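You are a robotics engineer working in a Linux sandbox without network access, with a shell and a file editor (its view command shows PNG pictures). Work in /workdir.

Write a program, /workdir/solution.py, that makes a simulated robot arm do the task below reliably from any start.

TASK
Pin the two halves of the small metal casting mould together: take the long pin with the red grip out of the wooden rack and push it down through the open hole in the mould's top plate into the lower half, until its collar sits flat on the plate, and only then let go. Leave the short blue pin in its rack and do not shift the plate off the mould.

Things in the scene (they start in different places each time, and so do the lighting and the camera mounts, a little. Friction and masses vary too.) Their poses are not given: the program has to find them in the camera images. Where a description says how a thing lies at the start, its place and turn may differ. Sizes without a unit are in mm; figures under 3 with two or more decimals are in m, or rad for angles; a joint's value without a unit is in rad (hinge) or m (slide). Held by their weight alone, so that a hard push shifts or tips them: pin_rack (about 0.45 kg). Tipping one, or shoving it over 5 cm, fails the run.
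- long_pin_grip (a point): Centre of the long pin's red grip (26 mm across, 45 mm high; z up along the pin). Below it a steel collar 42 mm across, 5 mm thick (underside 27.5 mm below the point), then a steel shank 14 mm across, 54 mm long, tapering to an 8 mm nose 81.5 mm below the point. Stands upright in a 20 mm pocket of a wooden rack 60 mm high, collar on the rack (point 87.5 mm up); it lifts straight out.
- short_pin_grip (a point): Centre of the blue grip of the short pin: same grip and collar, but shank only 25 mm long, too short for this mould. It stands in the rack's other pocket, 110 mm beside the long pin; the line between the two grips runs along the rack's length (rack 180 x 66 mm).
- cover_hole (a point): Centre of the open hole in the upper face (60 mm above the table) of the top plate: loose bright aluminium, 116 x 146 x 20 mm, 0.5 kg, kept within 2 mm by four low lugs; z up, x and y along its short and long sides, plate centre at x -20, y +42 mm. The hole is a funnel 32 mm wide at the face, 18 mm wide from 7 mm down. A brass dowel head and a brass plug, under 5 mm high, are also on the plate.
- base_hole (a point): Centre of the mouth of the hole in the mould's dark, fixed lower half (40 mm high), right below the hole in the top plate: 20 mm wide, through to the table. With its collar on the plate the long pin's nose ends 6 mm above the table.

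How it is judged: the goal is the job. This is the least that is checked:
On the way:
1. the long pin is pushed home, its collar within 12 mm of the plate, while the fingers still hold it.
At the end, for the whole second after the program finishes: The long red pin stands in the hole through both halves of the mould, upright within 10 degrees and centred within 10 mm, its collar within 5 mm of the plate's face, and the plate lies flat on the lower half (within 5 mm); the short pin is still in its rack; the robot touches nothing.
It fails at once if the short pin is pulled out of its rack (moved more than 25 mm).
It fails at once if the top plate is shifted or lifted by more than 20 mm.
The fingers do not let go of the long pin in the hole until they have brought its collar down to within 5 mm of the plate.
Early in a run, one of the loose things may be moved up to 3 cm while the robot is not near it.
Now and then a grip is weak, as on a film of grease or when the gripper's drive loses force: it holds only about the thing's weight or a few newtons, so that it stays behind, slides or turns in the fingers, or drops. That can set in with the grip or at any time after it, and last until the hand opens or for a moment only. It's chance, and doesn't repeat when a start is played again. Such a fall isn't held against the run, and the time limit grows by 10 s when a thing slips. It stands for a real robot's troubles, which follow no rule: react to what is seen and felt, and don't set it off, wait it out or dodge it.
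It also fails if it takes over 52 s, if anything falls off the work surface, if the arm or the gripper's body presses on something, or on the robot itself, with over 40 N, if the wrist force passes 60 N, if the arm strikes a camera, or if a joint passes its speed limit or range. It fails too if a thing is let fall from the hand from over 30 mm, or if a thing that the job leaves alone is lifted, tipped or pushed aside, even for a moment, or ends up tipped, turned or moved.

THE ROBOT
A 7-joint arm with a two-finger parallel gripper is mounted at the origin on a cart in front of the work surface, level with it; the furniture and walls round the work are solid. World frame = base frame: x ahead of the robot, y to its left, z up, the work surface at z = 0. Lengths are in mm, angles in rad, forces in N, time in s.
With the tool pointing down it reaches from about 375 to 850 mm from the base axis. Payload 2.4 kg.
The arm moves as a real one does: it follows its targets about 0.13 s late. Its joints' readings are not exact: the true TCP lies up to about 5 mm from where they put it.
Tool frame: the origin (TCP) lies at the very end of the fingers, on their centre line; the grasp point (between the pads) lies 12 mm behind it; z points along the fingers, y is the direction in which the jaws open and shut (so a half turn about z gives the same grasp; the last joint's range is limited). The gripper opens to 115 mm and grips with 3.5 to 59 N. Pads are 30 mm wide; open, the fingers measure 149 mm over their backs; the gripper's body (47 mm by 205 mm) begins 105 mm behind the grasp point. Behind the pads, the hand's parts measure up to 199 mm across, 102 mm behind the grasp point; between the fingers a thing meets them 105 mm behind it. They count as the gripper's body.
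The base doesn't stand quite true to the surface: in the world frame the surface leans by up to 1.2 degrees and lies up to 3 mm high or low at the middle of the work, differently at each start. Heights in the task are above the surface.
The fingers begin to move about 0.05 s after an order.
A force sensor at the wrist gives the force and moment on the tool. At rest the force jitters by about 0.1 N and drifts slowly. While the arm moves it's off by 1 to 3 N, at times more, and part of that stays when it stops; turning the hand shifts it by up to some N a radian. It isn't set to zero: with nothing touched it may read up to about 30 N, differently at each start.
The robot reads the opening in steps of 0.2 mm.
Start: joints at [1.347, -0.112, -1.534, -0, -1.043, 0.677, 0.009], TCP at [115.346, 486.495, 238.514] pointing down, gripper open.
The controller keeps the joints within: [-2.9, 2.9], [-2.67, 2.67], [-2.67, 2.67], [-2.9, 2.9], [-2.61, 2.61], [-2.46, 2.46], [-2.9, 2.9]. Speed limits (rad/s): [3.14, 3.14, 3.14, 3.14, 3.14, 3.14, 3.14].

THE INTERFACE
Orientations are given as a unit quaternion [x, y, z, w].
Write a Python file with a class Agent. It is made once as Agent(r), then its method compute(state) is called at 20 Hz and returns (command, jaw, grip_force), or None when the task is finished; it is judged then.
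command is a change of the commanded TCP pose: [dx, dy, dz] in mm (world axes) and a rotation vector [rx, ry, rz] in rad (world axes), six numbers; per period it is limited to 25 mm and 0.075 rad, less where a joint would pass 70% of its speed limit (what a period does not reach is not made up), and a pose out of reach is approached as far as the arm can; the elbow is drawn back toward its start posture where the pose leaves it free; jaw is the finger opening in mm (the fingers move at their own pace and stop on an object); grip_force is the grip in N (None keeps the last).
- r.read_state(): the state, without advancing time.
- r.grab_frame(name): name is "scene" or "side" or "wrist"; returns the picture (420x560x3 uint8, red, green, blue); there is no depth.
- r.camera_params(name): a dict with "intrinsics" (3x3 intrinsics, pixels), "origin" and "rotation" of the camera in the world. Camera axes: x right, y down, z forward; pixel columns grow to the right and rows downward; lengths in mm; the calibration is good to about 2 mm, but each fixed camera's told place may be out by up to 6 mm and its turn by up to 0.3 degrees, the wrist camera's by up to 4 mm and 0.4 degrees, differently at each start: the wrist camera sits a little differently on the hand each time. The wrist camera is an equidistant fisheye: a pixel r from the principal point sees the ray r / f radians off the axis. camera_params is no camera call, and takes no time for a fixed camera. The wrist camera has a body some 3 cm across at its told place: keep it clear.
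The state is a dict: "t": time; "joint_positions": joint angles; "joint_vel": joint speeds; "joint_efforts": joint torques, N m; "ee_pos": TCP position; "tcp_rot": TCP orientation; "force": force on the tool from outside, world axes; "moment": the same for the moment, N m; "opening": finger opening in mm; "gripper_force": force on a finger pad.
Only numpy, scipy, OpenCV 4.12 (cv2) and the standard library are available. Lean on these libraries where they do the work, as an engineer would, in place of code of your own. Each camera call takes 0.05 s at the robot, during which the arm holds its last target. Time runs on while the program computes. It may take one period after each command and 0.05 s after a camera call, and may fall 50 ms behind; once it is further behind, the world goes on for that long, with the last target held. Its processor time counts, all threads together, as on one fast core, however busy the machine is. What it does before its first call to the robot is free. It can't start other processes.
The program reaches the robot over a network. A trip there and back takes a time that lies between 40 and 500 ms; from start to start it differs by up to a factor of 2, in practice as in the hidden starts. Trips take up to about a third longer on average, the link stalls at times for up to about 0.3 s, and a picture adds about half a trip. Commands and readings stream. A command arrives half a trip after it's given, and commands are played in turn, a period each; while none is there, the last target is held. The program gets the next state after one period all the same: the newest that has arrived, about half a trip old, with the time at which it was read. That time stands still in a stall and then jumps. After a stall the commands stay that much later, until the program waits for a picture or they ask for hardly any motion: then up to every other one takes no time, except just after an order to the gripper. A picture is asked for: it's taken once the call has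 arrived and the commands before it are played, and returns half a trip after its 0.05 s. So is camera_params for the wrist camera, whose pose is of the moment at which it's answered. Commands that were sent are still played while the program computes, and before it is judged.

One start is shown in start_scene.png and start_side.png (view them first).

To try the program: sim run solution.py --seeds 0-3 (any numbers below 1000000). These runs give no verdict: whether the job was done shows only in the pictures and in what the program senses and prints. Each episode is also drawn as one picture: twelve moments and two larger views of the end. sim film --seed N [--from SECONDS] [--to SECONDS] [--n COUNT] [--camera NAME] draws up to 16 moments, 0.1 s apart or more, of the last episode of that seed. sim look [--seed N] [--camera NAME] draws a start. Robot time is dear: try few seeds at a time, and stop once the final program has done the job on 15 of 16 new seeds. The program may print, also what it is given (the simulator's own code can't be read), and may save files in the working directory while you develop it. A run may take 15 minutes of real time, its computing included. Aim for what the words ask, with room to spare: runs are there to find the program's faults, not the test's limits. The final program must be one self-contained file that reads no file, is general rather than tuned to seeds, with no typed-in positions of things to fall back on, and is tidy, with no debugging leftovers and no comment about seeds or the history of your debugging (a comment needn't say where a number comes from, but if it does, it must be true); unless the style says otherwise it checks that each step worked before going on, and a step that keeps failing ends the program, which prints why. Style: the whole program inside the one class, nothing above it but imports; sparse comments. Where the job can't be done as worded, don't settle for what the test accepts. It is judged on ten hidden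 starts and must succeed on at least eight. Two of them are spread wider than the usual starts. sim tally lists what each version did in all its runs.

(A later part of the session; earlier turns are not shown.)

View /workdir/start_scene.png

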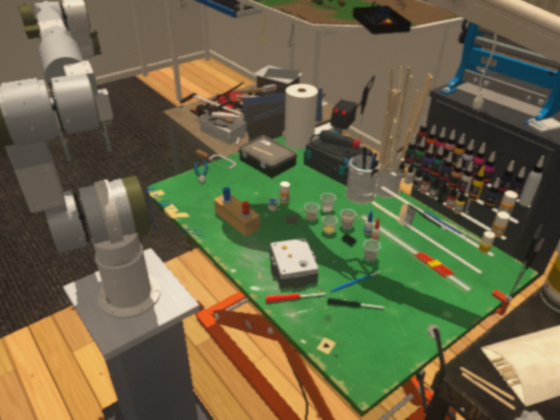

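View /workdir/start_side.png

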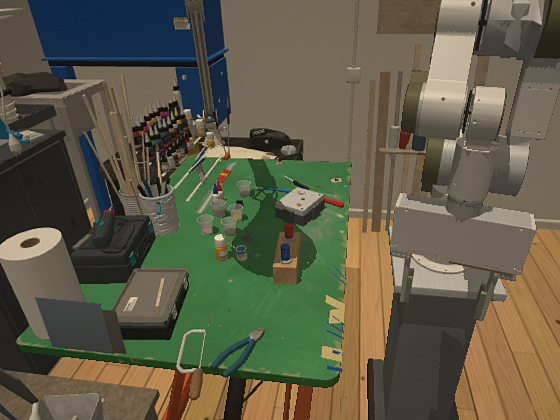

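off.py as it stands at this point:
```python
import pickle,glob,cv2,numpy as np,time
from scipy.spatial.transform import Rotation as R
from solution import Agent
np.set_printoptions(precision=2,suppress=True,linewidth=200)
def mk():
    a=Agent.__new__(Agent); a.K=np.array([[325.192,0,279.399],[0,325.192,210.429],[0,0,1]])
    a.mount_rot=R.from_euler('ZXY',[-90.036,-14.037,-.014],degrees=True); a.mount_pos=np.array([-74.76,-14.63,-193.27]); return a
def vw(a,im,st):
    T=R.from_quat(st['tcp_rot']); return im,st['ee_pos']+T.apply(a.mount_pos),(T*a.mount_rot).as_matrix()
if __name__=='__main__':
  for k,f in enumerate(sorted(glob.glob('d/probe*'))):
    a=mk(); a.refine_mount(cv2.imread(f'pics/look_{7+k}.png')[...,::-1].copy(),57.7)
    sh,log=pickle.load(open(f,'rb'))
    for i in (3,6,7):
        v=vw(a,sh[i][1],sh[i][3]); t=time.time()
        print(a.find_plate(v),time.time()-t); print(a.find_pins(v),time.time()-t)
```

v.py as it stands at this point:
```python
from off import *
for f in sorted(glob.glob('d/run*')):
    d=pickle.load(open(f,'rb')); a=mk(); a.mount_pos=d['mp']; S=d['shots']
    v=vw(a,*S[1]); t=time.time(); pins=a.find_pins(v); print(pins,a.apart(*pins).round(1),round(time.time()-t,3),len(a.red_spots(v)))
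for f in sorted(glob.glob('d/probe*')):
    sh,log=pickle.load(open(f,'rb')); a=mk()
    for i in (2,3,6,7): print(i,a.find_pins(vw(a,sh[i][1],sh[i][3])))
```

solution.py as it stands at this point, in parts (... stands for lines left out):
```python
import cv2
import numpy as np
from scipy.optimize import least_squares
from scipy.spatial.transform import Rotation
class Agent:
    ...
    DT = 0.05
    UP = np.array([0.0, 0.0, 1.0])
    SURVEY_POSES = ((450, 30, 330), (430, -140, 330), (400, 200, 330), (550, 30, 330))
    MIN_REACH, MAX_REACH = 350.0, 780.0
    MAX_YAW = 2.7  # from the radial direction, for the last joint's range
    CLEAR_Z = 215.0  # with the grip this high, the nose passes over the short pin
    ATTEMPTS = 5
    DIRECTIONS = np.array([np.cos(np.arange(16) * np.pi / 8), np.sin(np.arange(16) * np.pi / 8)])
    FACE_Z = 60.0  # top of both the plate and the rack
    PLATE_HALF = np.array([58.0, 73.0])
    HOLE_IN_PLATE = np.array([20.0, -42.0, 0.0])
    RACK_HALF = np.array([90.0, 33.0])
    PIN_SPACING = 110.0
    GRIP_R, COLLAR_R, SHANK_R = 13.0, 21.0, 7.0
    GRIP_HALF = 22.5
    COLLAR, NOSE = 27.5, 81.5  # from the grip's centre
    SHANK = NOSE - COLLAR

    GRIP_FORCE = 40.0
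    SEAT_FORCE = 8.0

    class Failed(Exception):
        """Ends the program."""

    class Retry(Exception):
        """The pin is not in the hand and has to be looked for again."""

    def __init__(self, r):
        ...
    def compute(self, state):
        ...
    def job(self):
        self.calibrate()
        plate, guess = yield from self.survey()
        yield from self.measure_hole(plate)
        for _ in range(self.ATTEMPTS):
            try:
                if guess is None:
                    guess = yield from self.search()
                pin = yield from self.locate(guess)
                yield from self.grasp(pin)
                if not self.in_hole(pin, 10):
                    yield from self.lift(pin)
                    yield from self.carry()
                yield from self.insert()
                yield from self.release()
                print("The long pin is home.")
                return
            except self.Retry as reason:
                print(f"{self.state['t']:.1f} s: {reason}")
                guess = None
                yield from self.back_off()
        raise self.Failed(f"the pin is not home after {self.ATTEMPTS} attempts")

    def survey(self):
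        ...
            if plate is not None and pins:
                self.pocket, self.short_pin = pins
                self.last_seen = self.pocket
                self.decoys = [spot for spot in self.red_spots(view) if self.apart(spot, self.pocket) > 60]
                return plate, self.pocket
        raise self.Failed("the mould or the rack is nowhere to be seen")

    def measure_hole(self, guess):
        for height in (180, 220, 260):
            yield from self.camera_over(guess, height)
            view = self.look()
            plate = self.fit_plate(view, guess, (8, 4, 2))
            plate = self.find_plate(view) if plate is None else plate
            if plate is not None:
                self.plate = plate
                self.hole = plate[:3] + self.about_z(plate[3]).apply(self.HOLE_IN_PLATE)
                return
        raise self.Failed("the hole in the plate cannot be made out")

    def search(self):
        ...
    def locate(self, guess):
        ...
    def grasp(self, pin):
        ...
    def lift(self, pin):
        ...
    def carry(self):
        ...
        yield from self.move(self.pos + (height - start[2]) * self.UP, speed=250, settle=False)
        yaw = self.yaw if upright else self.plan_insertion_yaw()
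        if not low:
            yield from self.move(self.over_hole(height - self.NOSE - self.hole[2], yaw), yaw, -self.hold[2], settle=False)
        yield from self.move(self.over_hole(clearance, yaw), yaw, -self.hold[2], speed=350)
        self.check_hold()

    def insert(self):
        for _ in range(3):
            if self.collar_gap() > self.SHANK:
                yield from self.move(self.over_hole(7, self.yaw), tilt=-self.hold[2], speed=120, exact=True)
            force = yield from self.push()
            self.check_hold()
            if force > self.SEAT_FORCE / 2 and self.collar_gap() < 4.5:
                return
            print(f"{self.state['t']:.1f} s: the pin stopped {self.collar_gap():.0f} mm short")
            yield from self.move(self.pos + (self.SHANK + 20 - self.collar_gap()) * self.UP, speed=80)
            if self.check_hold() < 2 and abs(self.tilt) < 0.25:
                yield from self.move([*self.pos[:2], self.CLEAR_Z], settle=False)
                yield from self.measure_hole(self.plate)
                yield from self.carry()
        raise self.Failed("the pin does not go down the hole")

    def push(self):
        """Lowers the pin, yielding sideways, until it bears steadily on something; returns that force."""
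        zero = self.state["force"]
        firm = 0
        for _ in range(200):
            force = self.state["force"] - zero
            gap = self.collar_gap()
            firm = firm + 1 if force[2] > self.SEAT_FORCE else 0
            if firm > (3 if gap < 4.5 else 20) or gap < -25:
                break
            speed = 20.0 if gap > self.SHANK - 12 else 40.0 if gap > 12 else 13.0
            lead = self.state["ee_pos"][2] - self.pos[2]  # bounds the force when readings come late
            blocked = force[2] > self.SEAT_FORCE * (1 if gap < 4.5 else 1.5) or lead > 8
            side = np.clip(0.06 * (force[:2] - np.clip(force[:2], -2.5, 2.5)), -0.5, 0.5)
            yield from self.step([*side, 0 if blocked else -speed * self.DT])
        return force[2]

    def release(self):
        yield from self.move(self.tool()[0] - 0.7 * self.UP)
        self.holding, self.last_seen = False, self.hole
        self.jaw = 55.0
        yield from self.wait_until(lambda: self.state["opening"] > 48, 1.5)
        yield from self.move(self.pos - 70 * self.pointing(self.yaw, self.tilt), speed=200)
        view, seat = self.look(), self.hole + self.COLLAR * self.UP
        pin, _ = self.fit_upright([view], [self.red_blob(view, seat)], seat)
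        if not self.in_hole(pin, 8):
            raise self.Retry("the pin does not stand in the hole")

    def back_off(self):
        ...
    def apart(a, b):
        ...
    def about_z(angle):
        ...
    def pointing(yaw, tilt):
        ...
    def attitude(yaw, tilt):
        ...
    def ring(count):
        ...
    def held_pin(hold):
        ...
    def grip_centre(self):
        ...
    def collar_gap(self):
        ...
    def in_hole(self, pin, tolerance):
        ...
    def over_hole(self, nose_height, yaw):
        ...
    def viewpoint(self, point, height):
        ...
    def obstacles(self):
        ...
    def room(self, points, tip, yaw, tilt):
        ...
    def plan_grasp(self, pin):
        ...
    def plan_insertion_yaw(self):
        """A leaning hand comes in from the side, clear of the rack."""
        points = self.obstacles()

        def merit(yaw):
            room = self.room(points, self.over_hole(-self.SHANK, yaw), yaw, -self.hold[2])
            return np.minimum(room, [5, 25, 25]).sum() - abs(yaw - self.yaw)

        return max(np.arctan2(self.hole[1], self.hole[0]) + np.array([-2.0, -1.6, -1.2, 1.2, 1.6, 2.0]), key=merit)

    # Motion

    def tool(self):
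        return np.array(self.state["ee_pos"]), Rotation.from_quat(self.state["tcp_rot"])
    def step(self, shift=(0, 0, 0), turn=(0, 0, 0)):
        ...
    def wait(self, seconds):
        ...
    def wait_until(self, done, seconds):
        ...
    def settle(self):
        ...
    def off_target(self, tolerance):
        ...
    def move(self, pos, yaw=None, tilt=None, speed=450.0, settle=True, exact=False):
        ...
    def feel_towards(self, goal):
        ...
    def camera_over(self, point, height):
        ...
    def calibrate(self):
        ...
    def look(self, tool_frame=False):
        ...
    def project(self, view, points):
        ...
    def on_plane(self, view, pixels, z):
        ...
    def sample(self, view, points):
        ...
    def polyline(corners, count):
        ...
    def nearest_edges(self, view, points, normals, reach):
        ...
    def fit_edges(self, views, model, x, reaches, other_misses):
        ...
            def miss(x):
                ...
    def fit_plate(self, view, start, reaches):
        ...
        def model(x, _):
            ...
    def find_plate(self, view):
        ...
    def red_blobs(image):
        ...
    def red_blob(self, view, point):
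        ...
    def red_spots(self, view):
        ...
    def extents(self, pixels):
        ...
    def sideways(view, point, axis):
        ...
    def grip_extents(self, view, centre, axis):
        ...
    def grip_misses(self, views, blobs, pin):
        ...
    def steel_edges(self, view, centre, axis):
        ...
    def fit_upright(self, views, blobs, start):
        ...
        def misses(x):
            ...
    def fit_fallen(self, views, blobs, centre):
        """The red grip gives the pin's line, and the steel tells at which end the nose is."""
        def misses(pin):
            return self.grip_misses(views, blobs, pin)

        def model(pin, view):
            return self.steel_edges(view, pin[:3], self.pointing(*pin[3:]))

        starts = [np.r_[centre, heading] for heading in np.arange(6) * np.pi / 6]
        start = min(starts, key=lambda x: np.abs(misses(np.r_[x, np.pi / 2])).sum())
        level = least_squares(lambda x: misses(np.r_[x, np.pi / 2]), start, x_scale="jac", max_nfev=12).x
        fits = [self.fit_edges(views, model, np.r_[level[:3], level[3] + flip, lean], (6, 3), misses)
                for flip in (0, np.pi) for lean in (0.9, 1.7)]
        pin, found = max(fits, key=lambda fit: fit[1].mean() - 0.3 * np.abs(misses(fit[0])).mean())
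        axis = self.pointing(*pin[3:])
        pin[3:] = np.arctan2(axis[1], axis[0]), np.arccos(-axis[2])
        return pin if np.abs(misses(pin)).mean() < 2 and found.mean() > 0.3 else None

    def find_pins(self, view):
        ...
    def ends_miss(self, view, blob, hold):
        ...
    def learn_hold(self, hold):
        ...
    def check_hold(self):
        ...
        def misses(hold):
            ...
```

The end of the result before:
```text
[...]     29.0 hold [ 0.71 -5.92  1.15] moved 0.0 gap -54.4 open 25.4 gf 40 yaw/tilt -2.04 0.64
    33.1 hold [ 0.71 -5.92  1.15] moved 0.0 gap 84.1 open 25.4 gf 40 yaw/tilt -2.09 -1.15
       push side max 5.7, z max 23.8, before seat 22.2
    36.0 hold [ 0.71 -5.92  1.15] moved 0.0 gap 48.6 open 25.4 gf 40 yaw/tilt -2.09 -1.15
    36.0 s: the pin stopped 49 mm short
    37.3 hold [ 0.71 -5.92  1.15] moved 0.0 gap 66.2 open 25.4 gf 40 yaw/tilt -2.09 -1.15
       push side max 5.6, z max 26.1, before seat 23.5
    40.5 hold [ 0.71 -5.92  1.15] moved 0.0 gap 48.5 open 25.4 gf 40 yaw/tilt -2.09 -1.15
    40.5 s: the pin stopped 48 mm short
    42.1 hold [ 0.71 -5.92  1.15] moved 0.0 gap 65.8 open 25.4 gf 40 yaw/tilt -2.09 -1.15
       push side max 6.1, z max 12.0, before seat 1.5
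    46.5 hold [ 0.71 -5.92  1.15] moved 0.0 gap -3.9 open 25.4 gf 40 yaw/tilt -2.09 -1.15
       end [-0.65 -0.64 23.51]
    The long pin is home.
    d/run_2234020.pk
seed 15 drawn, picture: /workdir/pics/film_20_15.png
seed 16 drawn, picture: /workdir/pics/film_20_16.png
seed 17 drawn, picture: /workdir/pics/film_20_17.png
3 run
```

```bash
cd /workdir; cat > v.py <<'E'
from off import *
rows=[]
for f,t0,t1,t2 in [('d/run_2233932.pk',29.8,32.5,0),('d/run_2234020.pk',34,36,0)]:
    d=pickle.load(open(f,'rb')); z=None
    for st,o in d['log'][::2]:
        if t0<st['t']<t1:
            z=z or st; print(round(st['t'],2),st['ee_pos'],st['force']-z['force'],st['moment']-z['moment'],o[0][:3])
    S=[s for s in d['shots'] if t0-1.5<s[1]['t']][:4]
    rows.append(np.hstack([cv2.resize(s[0][40:300,190:330],None,fx=3,fy=3,interpolation=cv2.INTER_CUBIC) for s in S]))
cv2.imwrite('m.png',np.vstack(rows)[...,::-1])
E
python3 v.py
```

View /workdir/m.png

```text
29.84 [ 402.78 -368.04  140.39] [0. 0. 0.] [0. 0. 0.] [0. 0. 0.]
29.94 [ 403.29 -368.    140.22] [-0.32  0.26  0.49] [-0.07  0.01  0.04] [0.92 0.03 0.27]
30.04 [ 403.41 -368.02  139.92] [-0.3   0.45  0.48] [-0.05  0.02 -0.  ] [0. 0. 0.]
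30.14 [ 404.99 -367.87  140.24] [0.08 0.35 0.65] [-0.07  0.02  0.02] [0. 0. 0.]
30.24 [ 406.94 -367.7   140.73] [0.11 0.04 0.66] [-0.09  0.03  0.05] [0. 0. 0.]
30.34 [ 407.46 -367.51  140.5 ] [0.13 0.29 0.67] [-0.07  0.02  0.02] [0. 0. 0.]
30.44 [ 407.82 -367.45  140.4 ] [0.25 0.36 0.18] [-0.06  0.01  0.05] [ 0.  0. -1.]
30.54 [ 407.45 -367.6   140.94] [-0.22  0.18  0.53] [-0.09  0.03  0.02] [ 0.  0. -1.]
30.64 [ 407.68 -367.59  140.13] [ 0.19 -0.24  0.6 ] [-0.07  0.01  0.04] [ 0.  0. -1.]
30.74 [ 406.99 -367.6   138.12] [-0.49  0.22  0.57] [-0.07  0.02  0.01] [ 0.  0. -1.]
30.84 [ 406.68 -367.6   136.24] [-0.4  -0.02  0.26] [-0.06  0.02  0.03] [ 0.  0. -1.]
30.94 [ 406.39 -367.65  134.56] [ 0.01 -0.2   1.33] [-0.07  0.01  0.03] [ 0.  0. -1.]
31.04 [ 406.05 -367.75  132.86] [0.01 0.81 0.88] [-0.08  0.02  0.02] [ 0.  0. -1.]
31.14 [ 406.27 -367.81  130.57] [0.18 1.12 0.57] [-0.07  0.02  0.04] [ 0.  0. -1.]
31.24 [ 406.18 -367.99  129.86] [0.32 1.65 4.37] [-0.79  0.23  0.04] [ 0.  0. -1.]
31.34 [ 406.08 -368.13  129.58] [0.84 2.61 9.49] [-1.6   0.51  0.03] [ 0.  0. -1.]
31.44 [ 405.9  -368.28  129.35] [ 1.25  4.22 13.51] [-2.34  0.7   0.08] [0.   0.08 0.  ]
31.54 [ 405.54 -368.52  129.13] [ 1.91  4.07 16.94] [-3.05  0.88  0.15] [0.   0.07 0.  ]
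31.64 [ 405.43 -368.55  129.01] [ 1.6   4.16 17.64] [-3.26  0.98  0.11] [0.   0.08 0.  ]
31.74 [ 405.43 -368.58  129.  ] [ 1.48  4.37 17.74] [-3.28  1.    0.08] [0.   0.09 0.  ]
31.84 [ 405.43 -368.58  128.98] [ 1.44  4.47 17.93] [-3.27  1.02  0.05] [0.  0.1 0. ]
31.94 [ 405.47 -368.56  128.98] [ 1.28  4.36 18.  ] [-3.29  1.04  0.02] [0.   0.09 0.  ]
32.04 [ 405.49 -368.55  128.98] [ 1.17  4.3  17.95] [-3.28  1.05  0.  ] [0.   0.09 0.  ]
32.14 [ 405.49 -368.56  128.98] [ 1.12  4.54 18.05] [-3.28  1.08 -0.02] [0.  0.1 0. ]
32.24 [ 405.51 -368.55  128.97] [ 1.05  4.53 17.94] [-3.27  1.08 -0.03] [0.  0.1 0. ]
32.34 [ 405.47 -368.55  128.99] [ 1.03  4.49 17.49] [-3.19  1.03 -0.  ] [0.   0.   0.69]
34.06 [ 519.69 -271.74  144.24] [0. 0. 0.] [0. 0. 0.] [ 0.  0. -1.]
34.16 [ 519.59 -271.91  141.93] [-0.05 -0.44 -0.91] [-0.02  0.02 -0.  ] [ 0.  0. -1.]
34.26 [ 519.67 -271.64  139.78] [-0.84 -0.46 -0.7 ] [-0.02  0.01 -0.01] [ 0.  0. -1.]
34.36 [ 519.69 -271.54  137.72] [-0.76 -0.8  -1.11] [-0.01  0.01 -0.02] [ 0.  0. -1.]
34.46 [ 519.67 -271.56  135.66] [-0.94 -0.46 -0.77] [-0.01  0.02 -0.02] [ 0.  0. -1.]
34.56 [ 519.65 -271.53  133.7 ] [-0.8  -0.69 -1.13] [ 0.13 -0.08 -0.03] [ 0.  0. -1.]
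34.66 [ 519.64 -271.1   133.46] [-0.74 -1.36  4.76] [ 0.86 -0.51 -0.06] [ 0.  0. -1.]
34.76 [ 519.66 -270.7   133.25] [-1.43 -2.65 10.24] [ 1.73 -1.07 -0.17] [0. 0. 0.]
34.86 [ 519.64 -270.27  133.12] [-1.57 -3.84 15.47] [ 2.5  -1.59 -0.26] [ 0.   -0.06  0.  ]
34.96 [ 519.63 -269.61  132.96] [-0.98 -4.67 19.11] [ 3.27 -2.13 -0.41] [ 0.   -0.11  0.  ]
35.06 [ 519.59 -269.47  132.87] [-1.2  -4.91 20.54] [ 3.49 -2.27 -0.43] [ 0.   -0.13  0.  ]
35.16 [ 519.61 -269.39  132.84] [-0.93 -5.13 21.58] [ 3.57 -2.34 -0.46] [ 0.   -0.14  0.  ]
35.26 [ 519.61 -269.37  132.83] [-1.11 -5.67 22.22] [ 3.7  -2.44 -0.5 ] [ 0.   -0.17  0.  ]
35.36 [ 519.61 -269.31  132.79] [-0.96 -5.94 23.12] [ 3.81 -2.53 -0.52] [ 0.   -0.19  0.  ]
35.46 [ 519.62 -269.43  132.77] [-1.3  -5.41 22.96] [ 3.86 -2.46 -0.42] [ 0.   -0.16  0.  ]
35.56 [ 519.64 -269.52  132.76] [-1.37 -5.01 23.14] [ 3.95 -2.45 -0.34] [ 0.   -0.13  0.  ]
35.66 [ 519.66 -269.63  132.74] [-1.7  -4.8  23.19] [ 4.04 -2.42 -0.27] [ 0.   -0.12  0.  ]
35.76 [ 519.68 -269.75  132.72] [-1.82 -4.42 23.4 ] [ 4.12 -2.4  -0.19] [0.   0.   0.71]
```

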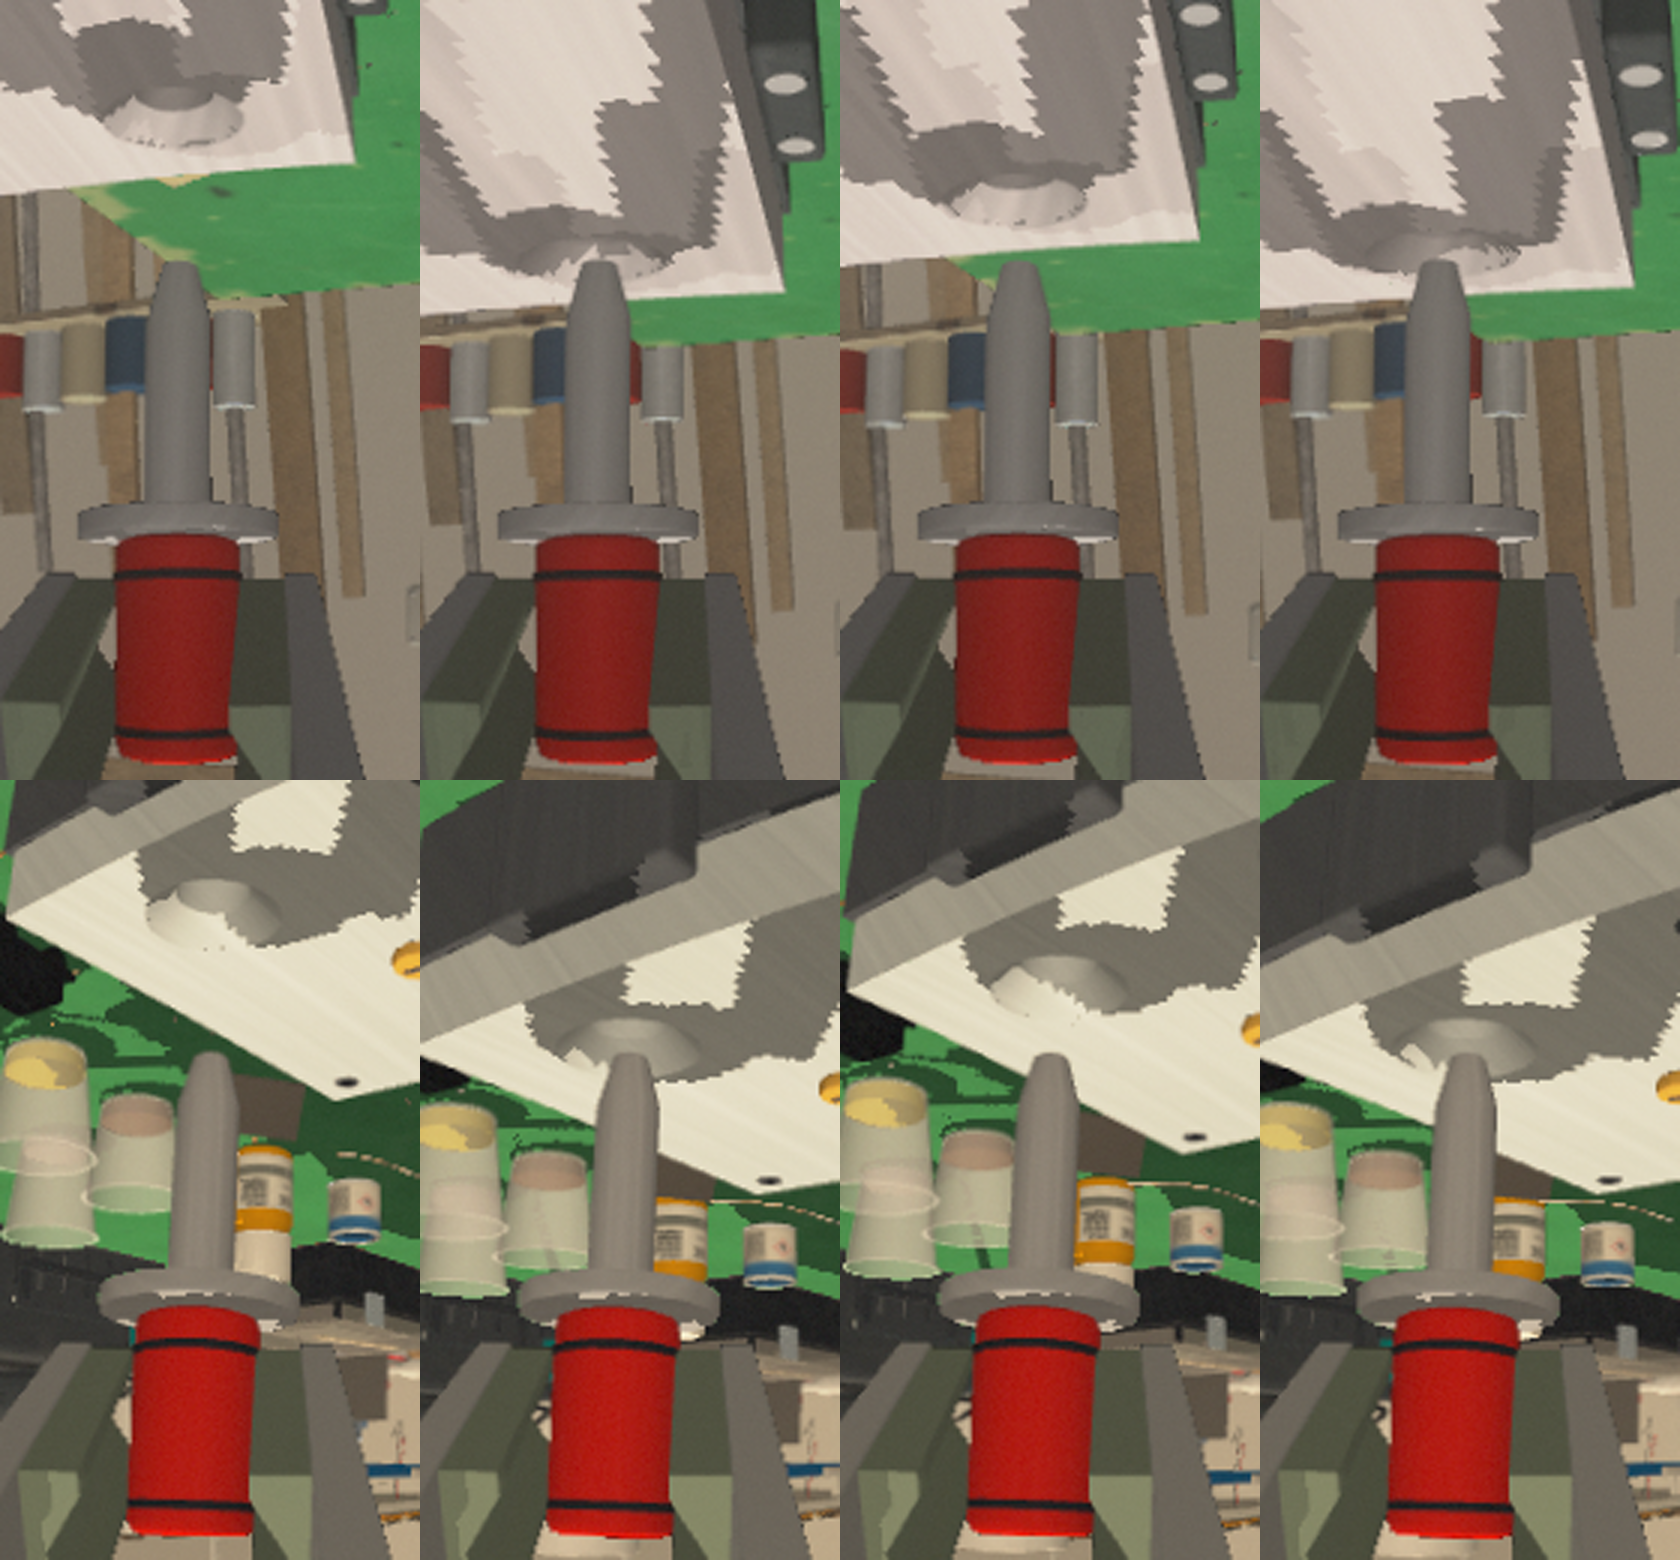

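```bash
cd /workdir; cat > v.py <<'E'
from off import *
for f,h,t0 in [('d/run_2232243.pk',[-.39,-6.5,1.05],25),('d/run_2232163.pk',[-1.12,-8.78,1.05],22),('d/run_2233932.pk',[-.62,-5.49,1.25],24),('d/run_2233846.pk',[-1.63,-4.85,1.25],25),('d/run_2234020.pk',[.71,-5.92,1.15],27)]:
    d=pickle.load(open(f,'rb')); a=mk(); a.mount_pos=d['mp']; h=np.array(h); print(f,h)
    for im,st in [s for s in d['shots'] if s[1]['t']>t0 and s[1]['opening']<27][:3]:
        v=(im,a.mount_pos,a.mount_rot.as_matrix()); b=a.red_blob(v,a.held_pin(h)[0])
        x,fo=a.fit_edges([v],lambda x,v:a.steel_edges(v,*a.held_pin(x)),h,(6,3,2),lambda x:np.r_[a.ends_miss(v,b,x),(x-h)*[.05,.2,10]])
        n=lambda x:(lambda c,ax:c+81.5*ax)(*a.held_pin(x))
        print('   ',x,fo.mean().round(2),'nose shift',n(x)-n(h),a.ends_miss(v,b,x))
E
python3 v.py
```

```text
d/run_2232243.pk [-0.39 -6.5   1.05]
    [ 4.16 -8.79  1.07] 0.33 nose shift [ 3.81  0.   -3.62] [ 0.29 -1.39  0.16  0.25 -0.69  0.15]
    [  3.06 -12.71   1.04] 0.48 nose shift [ 4.    0.   -5.26] [ 2.25 -0.04  1.87  0.52 -0.35  0.08]
    [  3.31 -11.73   1.05] 0.33 nose shift [ 3.58  0.   -5.44] [ 1.25 -0.4   1.51  0.1  -0.49  0.13]
d/run_2232163.pk [-1.12 -8.78  1.05]
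    [ 0.63 -8.53  1.08] 0.76 nose shift [ 0.6   0.   -1.83] [-0.15 -2.03  0.16  0.02 -1.16  0.23]
    [ 0.64 -8.52  1.08] 0.76 nose shift [ 0.66  0.   -1.71] [-0.16 -2.06  0.15  0.02 -1.15  0.23]
    [ 0.26 -9.23  1.07] 0.9 nose shift [ 0.45  0.   -2.12] [-0.14 -2.12 -0.31 -0.02 -0.79  0.11]
d/run_2233932.pk [-0.62 -5.49  1.25]
    [ 0.58 -2.34  1.29] 0.43 nose shift [0.34 0.   0.4 ] [ 0.08 -0.04 -0.11  0.47 -1.66  0.56]
    [-0.25 -4.11  1.25] 0.29 nose shift [0.38 0.   1.42] [-0.06 -0.33  0.18  1.23 -0.34  1.06]
    [-1.66 -6.2   1.3 ] 0.76 nose shift [-2.24  0.   -4.67] [-0.01 -0.   -0.39  2.61 -0.01  2.36]
d/run_2233846.pk [-1.63 -4.85  1.25]
    [-1.77 -4.82  1.24] 0.52 nose shift [0.23 0.   1.13] [-0.13  0.38 -0.09  1.29 -0.17  1.19]
    [-1.63 -4.35  1.24] 0.48 nose shift [0.29 0.   1.36] [ 0.1   0.25 -0.28  1.08 -0.24  1.19]
    [-2.15 -6.4   1.23] 0.38 nose shift [-0.02  0.   -0.1 ] [ 0.89  0.07  0.54  1.18 -0.19  1.08]
d/run_2234020.pk [ 0.71 -5.92  1.15]
    [ 1.56 -4.11  1.15] 0.24 nose shift [0.77 0.   1.63] [-0.09 -0.5   0.07 -0.03 -1.14  0.06]
    [ 1.65 -3.86  1.15] 0.38 nose shift [1.05 0.   2.31] [-0.15 -0.69 -0.02 -0.08 -1.09  0.04]
    [ 2.43 -1.76  0.97] 0.38 nose shift [ 8.86  0.   16.91] [ 0.01  0.37 -0.91 -0.47  0.56 -0.02]
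```

```bash
cd /workdir; python3 - <<'E'
s=open('solution.py').read()
def rep(a,b):
    global s
    assert s.count(a)==1,a
    s=s.replace(a,b)
def between(a,b,new):
    global s
    i=s.index(a); j=s.index(b,i) if b else len(s); s=s[:i]+new+s[j:]
between("    def insert(self):","    def release(",'''    def insert(self):
        aim = self.collar_gap() > self.SHANK
        for _ in range(3):
            if aim:
                yield from self.move(self.over_hole(7, self.yaw), tilt=-self.hold[2], speed=120, exact=True)
            force = yield from self.push()
            moved = self.check_hold()
            if force[2] > self.SEAT_FORCE / 2 and self.collar_gap() < self.SEAT_GAP:
                return
            print(f"{self.state['t']:.1f} s: the pin stopped {self.collar_gap():.0f} mm short")
            self.pos = self.pos + 0
            yield from self.move(self.pos + max(self.SHANK + 14 - self.collar_gap(), 10) * self.UP, speed=80)
            aim = moved > 2 or abs(self.tilt) < 0.25
            if not aim:
                yield from self.move(self.pos + np.r_[3 * force[:2] / np.hypot(*force[:2]), -4])
            elif moved <= 2:
                yield from self.move([*self.pos[:2], self.CLEAR_Z], settle=False)
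                yield from self.measure_hole(self.plate, self.CLEAR_Z)
                yield from self.carry()
        raise self.Failed("the pin does not go down the hole")

    def push(self):
        """Lowers the pin, yielding sideways, until it bears steadily on something; returns that force."""
        zero = self.state["force"]
        firm = 0
        for _ in range(200):
            force, gap = self.state["force"] - zero, self.collar_gap()
            home, in_funnel = gap < self.SEAT_GAP, gap > self.SHANK - 18
            firm = firm + 1 if force[2] > self.SEAT_FORCE else 0
            if firm > (3 if home else 30) or gap < -25:
                break
            gain, slack = (0.2, 1.0) if in_funnel and force[2] > 4 else (0.06, 2.5)
            side = np.clip(gain * (force[:2] - np.clip(force[:2], -slack, slack)), -0.45, 0.45)
            speed = 20.0 if in_funnel else 40.0 if gap > 12 else 13.0
            lead = self.state["ee_pos"][2] - self.pos[2]  # bounds the force when readings come late
            blocked = force[2] > self.SEAT_FORCE * (1 if home else 1.4) or lead > 8
            yield from self.step([*side, 0 if blocked else -speed * self.DT])
        return force

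'''.replace("            self.pos = self.pos + 0\n",""))
rep("    SEAT_FORCE = 8.0\n","    SEAT_FORCE, SEAT_GAP = 8.0, 4.0\n")
rep('''    def measure_hole(self, guess):
        for height in (180, 220, 260):
            yield from self.camera_over(guess, height)''','''    def measure_hole(self, guess, height):
        for extra in (0, 40, 80):
            yield from self.camera_over(guess, height + extra)''')
rep("self.measure_hole(plate)","self.measure_hole(plate, 180)")
rep("[-2.0, -1.6, -1.2, 1.2, 1.6, 2.0]","[-2.2, -1.9, -1.6, 1.6, 1.9, 2.2]")
rep("    SHANK = NOSE - COLLAR\n","    SHANK = NOSE - COLLAR\n    RESTING_LEANS = np.pi / 2 + np.arctan([8 / 45, -17 / 54])  # on collar and grip, or on collar and nose\n")
rep('''np.arccos(-axis[2])
''','''np.arccos(-axis[2])
        pin[4] = next((lean for lean in self.RESTING_LEANS if abs(lean - pin[4]) < 0.09), pin[4])
''')
open('solution.py','w').write(s)
w=open('wrap.txt').read().replace("def measure_hole(s,g):","def measure_hole(s,g,h):").replace("Base.measure_hole(s,g)","Base.measure_hole(s,g,h)")
open('wrap.txt','w').write(w)
E
cat > f1.txt <<'E'
class Agent(Agent):
    def measure_hole(s,g,h):
        yield from super().measure_hole(g,h)
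        if h==180: s.hole=s.hole+OFF
E
cat > f2.txt <<'E'
class Agent(Agent):
    n=0
    def push(s):
        g=super().push()
        while True:
            try: c=next(g)
            except StopIteration as e: return e.value
            if s.collar_gap()<48: s.n+=1
            s.jaw=34 if 0<s.n<4 else 0
            yield c
E
(cat solution.py wrap.txt; echo 'OFF=[7,-6,0]'; cat f1.txt) > dev1.py; (cat solution.py wrap.txt; echo 'OFF=[-14,14,0]'; cat f1.txt) > dev2.py; cat solution.py wrap.txt f2.txt > dev3.py; cat solution.py wrap.txt drop.txt > dev.py
sim run dev1.py --seeds 18; sim run dev2.py --seeds 19; sim run dev3.py --seeds 20; sim run dev.py --seeds 15-17
```

```text
seed 18: ran (38.56 s, 0.07 s of it while the program computed)
  peaks (forces smoothed over 0.04 s; joint_speed as a share of its limit): {'wrist_N': 35.08, 'joint_speed': 0.35}
  printed:
    4.8 hole [498.31  60.66  63.13] 0.07
    8.0 pin [ 447.04 -263.69   86.75    0.      0.  ] guess [ 449.37 -261.49   87.5 ]
    10.3 learn [  0.3  -13.75   0.  ] [  0.3  -14.84   0.  ] [0.45 0.37 0.24 0.56 1.04 0.99]
    11.2 hold [ 0.28  4.   -0.01] moved 18.9 gap -0.3 open 25.6 gf 7 yaw/tilt 0.00 0.00
    11.7 s: the pin slipped as it was lifted
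    16.6 pin [ 445.85 -264.     86.81    0.      0.  ] guess [ 445.89 -264.76   60.  ]
    18.9 learn [  0.33 -13.78   0.  ] [  0.33 -14.98   0.  ] [0.22 0.54 0.24 0.62 0.93 1.04]
    19.9 hold [  0.33 -14.98   0.  ] moved 0.0 gap 19.0 open 25.2 gf 40 yaw/tilt 0.00 0.00
    22.8 hold [  0.33 -14.98   0.  ] moved 0.0 gap 84.1 open 25.2 gf 40 yaw/tilt 0.00 0.00
       push side max 3.9, z max 36.7, before seat 36.7
    26.2 hold [  0.33 -14.98   0.  ] moved 0.0 gap 52.7 open 25.2 gf 40 yaw/tilt 0.00 0.00
    26.2 s: the pin stopped 53 mm short
    29.0 hole [498.74  60.54  63.36] 0.07
    30.9 hold [  0.33 -14.98   0.  ] moved 0.0 gap 83.6 open 25.2 gf 40 yaw/tilt 0.00 0.00
       push side max 4.2, z max 17.5, before seat 1.0
    35.0 hold [  0.33 -14.98   0.  ] moved 0.0 gap -1.1 open 25.2 gf 40 yaw/tilt 0.00 0.00
       end [ 0.96 -0.21 27.5 ]
    The long pin is home.
    d/run_2235322.pk
seed 18 drawn, picture: /workdir/pics/film_21_18.png
1 run
seed 19: ran (29.63 s, 0.08 s of it while the program computed)
  peaks (forces smoothed over 0.04 s; joint_speed as a share of its limit): {'wrist_N': 35.19, 'joint_speed': 0.36}
  printed:
    4.6 hole [498.17   9.84  62.31] 0.03
    8.0 pin [ 555.99 -294.79   85.58    0.      0.  ] guess [ 558.53 -291.95   87.51]
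    10.2 learn [  0.48 -13.89   0.  ] [  0.48 -14.73   0.  ] [0.2  1.03 0.54 0.82 1.82 1.35]
    11.2 hold [  0.48 -14.73   0.  ] moved 0.0 gap 18.0 open 25.2 gf 40 yaw/tilt 0.00 0.00
    14.2 hold [  0.48 -14.73   0.  ] moved 0.0 gap 84.4 open 25.2 gf 40 yaw/tilt 0.00 0.00
       push side max 3.5, z max 36.8, before seat 36.8
    17.4 hold [  0.48 -14.73   0.  ] moved 0.0 gap 52.5 open 25.2 gf 40 yaw/tilt 0.00 0.00
    17.4 s: the pin stopped 53 mm short
    20.1 hole [498.62   9.58  62.14] 0.03
    22.0 hold [  0.48 -14.73   0.  ] moved 0.0 gap 83.5 open 25.2 gf 40 yaw/tilt 0.00 0.00
       push side max 3.6, z max 16.3, before seat 1.0
    26.1 hold [  0.48 -14.73   0.  ] moved 0.0 gap -0.9 open 25.2 gf 40 yaw/tilt 0.00 0.00
       end [ 1.06 -0.67 27.5 ]
    The long pin is home.
    d/run_2235724.pk
seed 19 drawn, picture: /workdir/pics/film_22_19.png
1 run
seed 20: ran (30.92 s, 0.34 s of it while the program computed)
  peaks (forces smoothed over 0.04 s; joint_speed as a share of its limit): {'wrist_N': 23.75, 'joint_speed': 0.38}
  printed:
    8.1 hole [444.59 181.38  57.33] 0.44
    11.5 pin [ 461.99 -210.06   89.54    0.      0.  ] guess [ 463.99 -208.88   87.52]
    13.6 learn [  0.46 -13.75   0.  ] [  0.46 -13.65   0.  ] [0.05 0.88 0.43 0.71 1.27 0.71]
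    14.6 hold [  0.46 -13.65   0.  ] moved 0.0 gap 26.0 open 25.2 gf 40 yaw/tilt 0.00 0.00
    17.3 hold [  0.46 -13.65   0.  ] moved 0.0 gap 84.1 open 25.2 gf 40 yaw/tilt 0.00 0.00
    19.5 s: the pin slipped out of the fingers
    24.5 pin [445.81 179.79  83.34   0.     0.  ] guess [446.08 180.5   60.  ]
    26.7 learn [  0.55 -13.74   0.  ] [  0.55 -14.24   0.  ] [-0.11  0.56  0.24  0.58  0.86  0.31]
       push side max 3.2, z max 16.2, before seat -1.0
    27.4 hold [  0.55 -14.24   0.  ] moved 0.0 gap -1.1 open 25.2 gf 40 yaw/tilt 0.00 0.00
       end [ 2.31 -1.66 27.54]
    The long pin is home.
    d/run_2236186.pk
seed 20 drawn, picture: /workdir/pics/film_23_20.png
1 run
seed 15: ran (37.29 s, 0.34 s of it while the program computed)
  peaks (forces smoothed over 0.04 s; joint_speed as a share of its limit): {'wrist_N': 24.17, 'joint_speed': 0.54}
  printed:
    4.9 hole [ 406.72 -362.77   53.4 ] -0.14
    8.2 pin [418.72 107.84  85.72   0.     0.  ] guess [417.95 107.63  87.49]
       plan (array([418.72, 107.84,  71.72]), 0.0, 0.0) [ 11.72  77.49 135.47]
    10.3 learn [  0.4  -13.84   0.  ] [  0.4  -14.49   0.  ] [0.27 0.72 0.76 0.41 2.02 1.32]
    11.2 hold [  0.4  -14.49   0.  ] moved 0.0 gap 27.0 open 25.2 gf 40 yaw/tilt 0.00 0.00
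    drop at 0.39390068347944407
    13.2 s: the pin slipped out of the fingers
    19.4 pin [ 454.69 -181.21   21.35    2.02    1.27] guess [ 449.69 -192.6    60.  ]
       plan (array([ 454.59, -181.  ,   12.18]), np.float64(2.024232786250527), np.float64(0.21580397998049183)) [ 17.53  54.58 116.79]
    25.6 learn [-2.03 -8.87  1.05] [-1.05 -9.43  1.05] [ 1.25 -0.07  0.73  0.67  0.79  0.61]
    26.5 hold [-1.05 -9.43  1.05] moved 0.0 gap -37.9 open 25.4 gf 40 yaw/tilt 2.02 0.22
    30.0 hold [-1.05 -9.43  1.05] moved 0.0 gap 83.3 open 25.4 gf 40 yaw/tilt 1.47 -1.05
       push side max 11.8, z max 14.8, before seat 1.2
    34.0 hold [-1.05 -9.43  1.05] moved 0.0 gap -2.8 open 25.4 gf 40 yaw/tilt 1.47 -1.05
       end [-0.06  0.22 25.46]
    The long pin is home.
    d/run_2236694.pk
seed 16: ran (47.28 s, 0.34 s of it while the program computed)
  peaks (forces smoothed over 0.04 s; joint_speed as a share of its limit): {'wrist_N': 13.55, 'joint_speed': 0.58}
  printed:
    4.8 hole [438.17 174.71  62.12] 0.41
    7.9 pin [460.93 -78.31  91.31   0.     0.  ] guess [460.92 -79.39  87.48]
       plan (array([460.93, -78.31,  77.31]), 0.0, 0.0) [ 17.31  77.48 136.28]
    10.0 learn [  0.45 -13.75   0.  ] [  0.45 -14.13   0.  ] [0.74 1.29 0.69 1.63 2.35 1.54]
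    11.0 hold [ 0.43  3.21 -0.  ] moved 17.3 gap 6.2 open 25.9 gf 3 yaw/tilt 0.00 0.00
    11.8 s: the pin slipped as it was lifted
    16.7 pin [458.97 -79.1   90.75   0.     0.  ] guess [458.61 -79.01  60.  ]
       plan (array([458.97, -79.1 ,  76.75]), 0.0, 0.0) [ 16.75  77.48 136.28]
    18.9 learn [  0.44 -13.75   0.  ] [  0.44 -14.64   0.  ] [0.75 0.75 0.6  1.06 2.12 1.31]
    19.8 hold [  0.44 -14.64   0.  ] moved 0.0 gap 23.5 open 25.2 gf 40 yaw/tilt 0.00 0.00
    drop at 0.3606860559697828
    21.5 s: the pin slipped out of the fingers
    27.9 pin [489.74  17.14  16.7    2.13   1.75] guess [488.53  29.88  60.  ]
       plan (array([490.11,  18.01,  11.51]), np.float64(1.8333688508465689), np.float64(0.4967359522474244)) [ 7.24 29.84 98.31]
    34.3 learn [-2.26 -4.6   1.25] [ 0.04 -5.37  1.25] [ 0.42 -0.28  0.45  1.03 -0.71  0.72]
    35.2 hold [ 0.04 -5.37  1.25] moved 0.0 gap -51.7 open 25.6 gf 39 yaw/tilt 1.83 0.50
    39.4 hold [ 0.04 -5.37  1.25] moved 0.0 gap 83.9 open 25.6 gf 39 yaw/tilt 1.98 -1.25
       push side max 2.1, z max 11.5, before seat 1.1
    43.9 hold [ 0.04 -5.37  1.25] moved 0.0 gap -3.7 open 25.4 gf 40 yaw/tilt 1.98 -1.25
       end [ 1.65 -3.28 23.85]
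    The long pin is home.
    d/run_2236914.pk
seed 17: ran (48.24 s, 0.33 s of it while the program computed)
  peaks (forces smoothed over 0.04 s; joint_speed as a share of its limit): {'wrist_N': 23.11, 'joint_speed': 0.55}
  printed:
    5.1 hole [ 516.91 -276.     59.56] 0.1
    8.3 pin [482.65  61.56  91.18   0.     0.  ] guess [483.32  61.23  87.53]
       plan (array([482.65,  61.56,  77.18]), 0.0, 0.0) [ 17.18  77.53 135.98]
    10.6 learn [  0.45 -13.74   0.  ] [  0.45 -13.97   0.  ] [-0.03  0.94  0.66  0.98  1.31  1.14]
    11.6 hold [  0.45 -13.97   0.  ] moved 0.0 gap 25.9 open 25.2 gf 40 yaw/tilt 0.00 0.00
    drop at 0.20388305399535595
    13.3 s: the pin slipped out of the fingers
    20.3 pin [525.04 -23.22  15.6   -2.34   1.75] guess [528.47 -46.76  60.  ]
       plan (array([523.6 , -23.94,  11.03]), np.float64(-2.4895421887639535), np.float64(0.6967359522474244)) [ 0.41 33.59 92.04]
    27.3 learn [-1.6  -4.43  1.05] [-1.48 -4.5   1.05] [ 1.43 -1.32  0.6   0.19  0.05  0.49]
    28.3 hold [-1.48 -4.5   1.05] moved 0.0 gap -49.4 open 26.3 gf 38 yaw/tilt -2.49 0.70
    32.5 hold [-1.48 -4.5   1.05] moved 0.0 gap 84.0 open 26.1 gf 38 yaw/tilt -2.39 -1.05
       push side max 3.9, z max 24.3, before seat 24.3
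    35.9 hold [-0.82 -5.35  1.06] moved 1.6 gap 49.5 open 25.6 gf 39 yaw/tilt -2.39 -1.05
    35.9 s: the pin stopped 50 mm short
       push side max 3.3, z max 17.0, before seat 17.0
    40.0 hold [-0.82 -5.35  1.06] moved 0.0 gap 49.4 open 25.6 gf 39 yaw/tilt -2.39 -1.05
    40.0 s: the pin stopped 49 mm short
       push side max 7.7, z max 16.3, before seat 16.3
    44.8 hold [-0.82 -5.35  1.06] moved 0.0 gap -3.3 open 25.4 gf 40 yaw/tilt -2.39 -1.05
       end [-5.65 -3.96 24.31]
    The long pin is home.
    d/run_2236838.pk
seed 15 drawn, picture: /workdir/pics/film_26_15.png
seed 16 drawn, picture: /workdir/pics/film_26_16.png
seed 17 drawn, picture: /workdir/pics/film_26_17.png
3 run
```

```bash
cd /workdir; cat > v.py <<'E'
from off import *
for f,h,hole,yaw in [('2232243',[-.39,-6.5,1.05],[527.97,81.39],1.35),('2232163',[-1.12,-8.78,1.05],[592.41,119.75],1.4),('2233846',[-1.63,-4.85,1.25],[438.14,174.73],1.98),('2234020',[.71,-5.92,1.15],[516.91,-275.98],-2.09),('2236694',[-1.05,-9.43,1.05],[406.72,-362.77],1.47),('2236914',[.04,-5.37,1.25],[438.17,174.71],1.98),('2236838',[-.82,-5.35,1.06],[516.91,-276],-2.39)]:
    d=pickle.load(open(f'd/run_{f}.pk','rb')); a=mk(); st=d['shots'][-2][1]
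    T=R.from_quat(st['tcp_rot']); c,ax=a.held_pin(h)
    e=(st['ee_pos']+T.apply(c+45*ax))[:2]-hole; print(f,a.about_z(-yaw).apply([*e,0]),a.about_z(-yaw).apply(T.apply(ax)))
# survey diagnosis, seed 20
d=pickle.load(open('d/run_2236186.pk','rb')); a=mk(); a.mount_pos=d['mp']
of=a.fit_edges
def fe(*k):
    r=of(*k); print('   ',k[2],r[0],r[1][:80].mean(),r[1][80:].mean()); return r
a.fit_edges=fe
for s in d['shots'][1:5]:
    v=vw(a,*s); print(s[1]['t'],s[1]['ee_pos']); print(a.find_plate(v),a.find_pins(v))
cv2.imwrite('m.png',np.vstack([np.hstack([s[0] for s in d['shots'][i:i+2]]) for i in (1,3)])[...,::-1])
E
python3 v.py
```

View /workdir/m.png

```text
2232243 [-1.8   0.74  0.  ] [-0.01 -0.   -1.  ]
2232163 [-1.34  0.92  0.  ] [-0.01 -0.   -1.  ]
2233846 [-1.52  0.85  0.  ] [-0.01 -0.   -1.  ]
2234020 [-0.31 -0.46  0.  ] [-0.01 -0.   -1.  ]
2236694 [-1.59  0.48  0.  ] [-0.01 -0.   -1.  ]
2236914 [-1.85  0.27  0.  ] [-0.01 -0.   -1.  ]
2236838 [ 7.04 -2.83  0.  ] [ 0. -0. -1.]
3.0667 [452.06  36.42 339.46]
    [412.44 201.6   60.     0.39] [411.44 203.19  62.56   0.44] 0.675 0.35
    [412.44 201.6   60.    -2.75] [411.77 202.19  64.97  -2.68] 0.775 0.275
    [433.44 153.6   60.     0.39] [430.7  161.8   59.29   0.43] 0.4125 0.225
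    [433.44 153.6   60.    -2.75] [430.1  163.51  59.38  -2.7 ] 0.4625 0.05
    [706.44 438.6   60.     0.  ] [712.64 479.07  15.97   0.23] 0.2875 0.2
    [706.44 438.6   60.    -3.14] [702.57 454.2   50.71  -2.91] 0.2625 0.05
None (array([ 463.98, -208.89,   87.52]), array([ 466.52, -320.09,   87.5 ]))
4.6417 [ 430.27 -139.8   330.27]
    [412.48 193.11  60.     0.39] [412.37 191.38  70.51   0.48] 0.7125 0.2
    [412.48 193.11  60.    -2.75] [412.73 190.09  71.4   -2.66] 0.6625 0.15
    [424.48 145.11  60.     1.96] [420.92 114.97  97.06   1.97] 0.1875 0.525
    [424.48 145.11  60.    -1.18] [417.22 173.37  20.22  -1.16] 0.2625 0.15
    [ 709.48 -112.89   60.      3.01] [ 720.91 -114.46   51.58    3.2 ] 0.3 0.075
    [ 709.48 -112.89   60.     -0.13] [ 720.34 -114.1    50.46    0.07] 0.3375 0.125
None (array([ 462.66, -210.34,   87.53]), array([ 464.82, -321.03,   87.5 ]))
6.5583 [400.3  199.22 330.17]
    [409.56 210.93  60.     0.39] [409.23 211.01  58.17   0.44] 0.9875 0.85
[409.23 211.01  58.17   0.44] (array([ 464.52, -205.67,   87.51]), array([ 470.24, -317.1 ,   87.5 ]))
8.0667 [334.49 226.16 180.42]
    [409.72 210.88  60.     0.39] [408.56 210.85  57.31   0.44] 1.0 0.75
[408.56 210.85  57.31   0.44] None
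```

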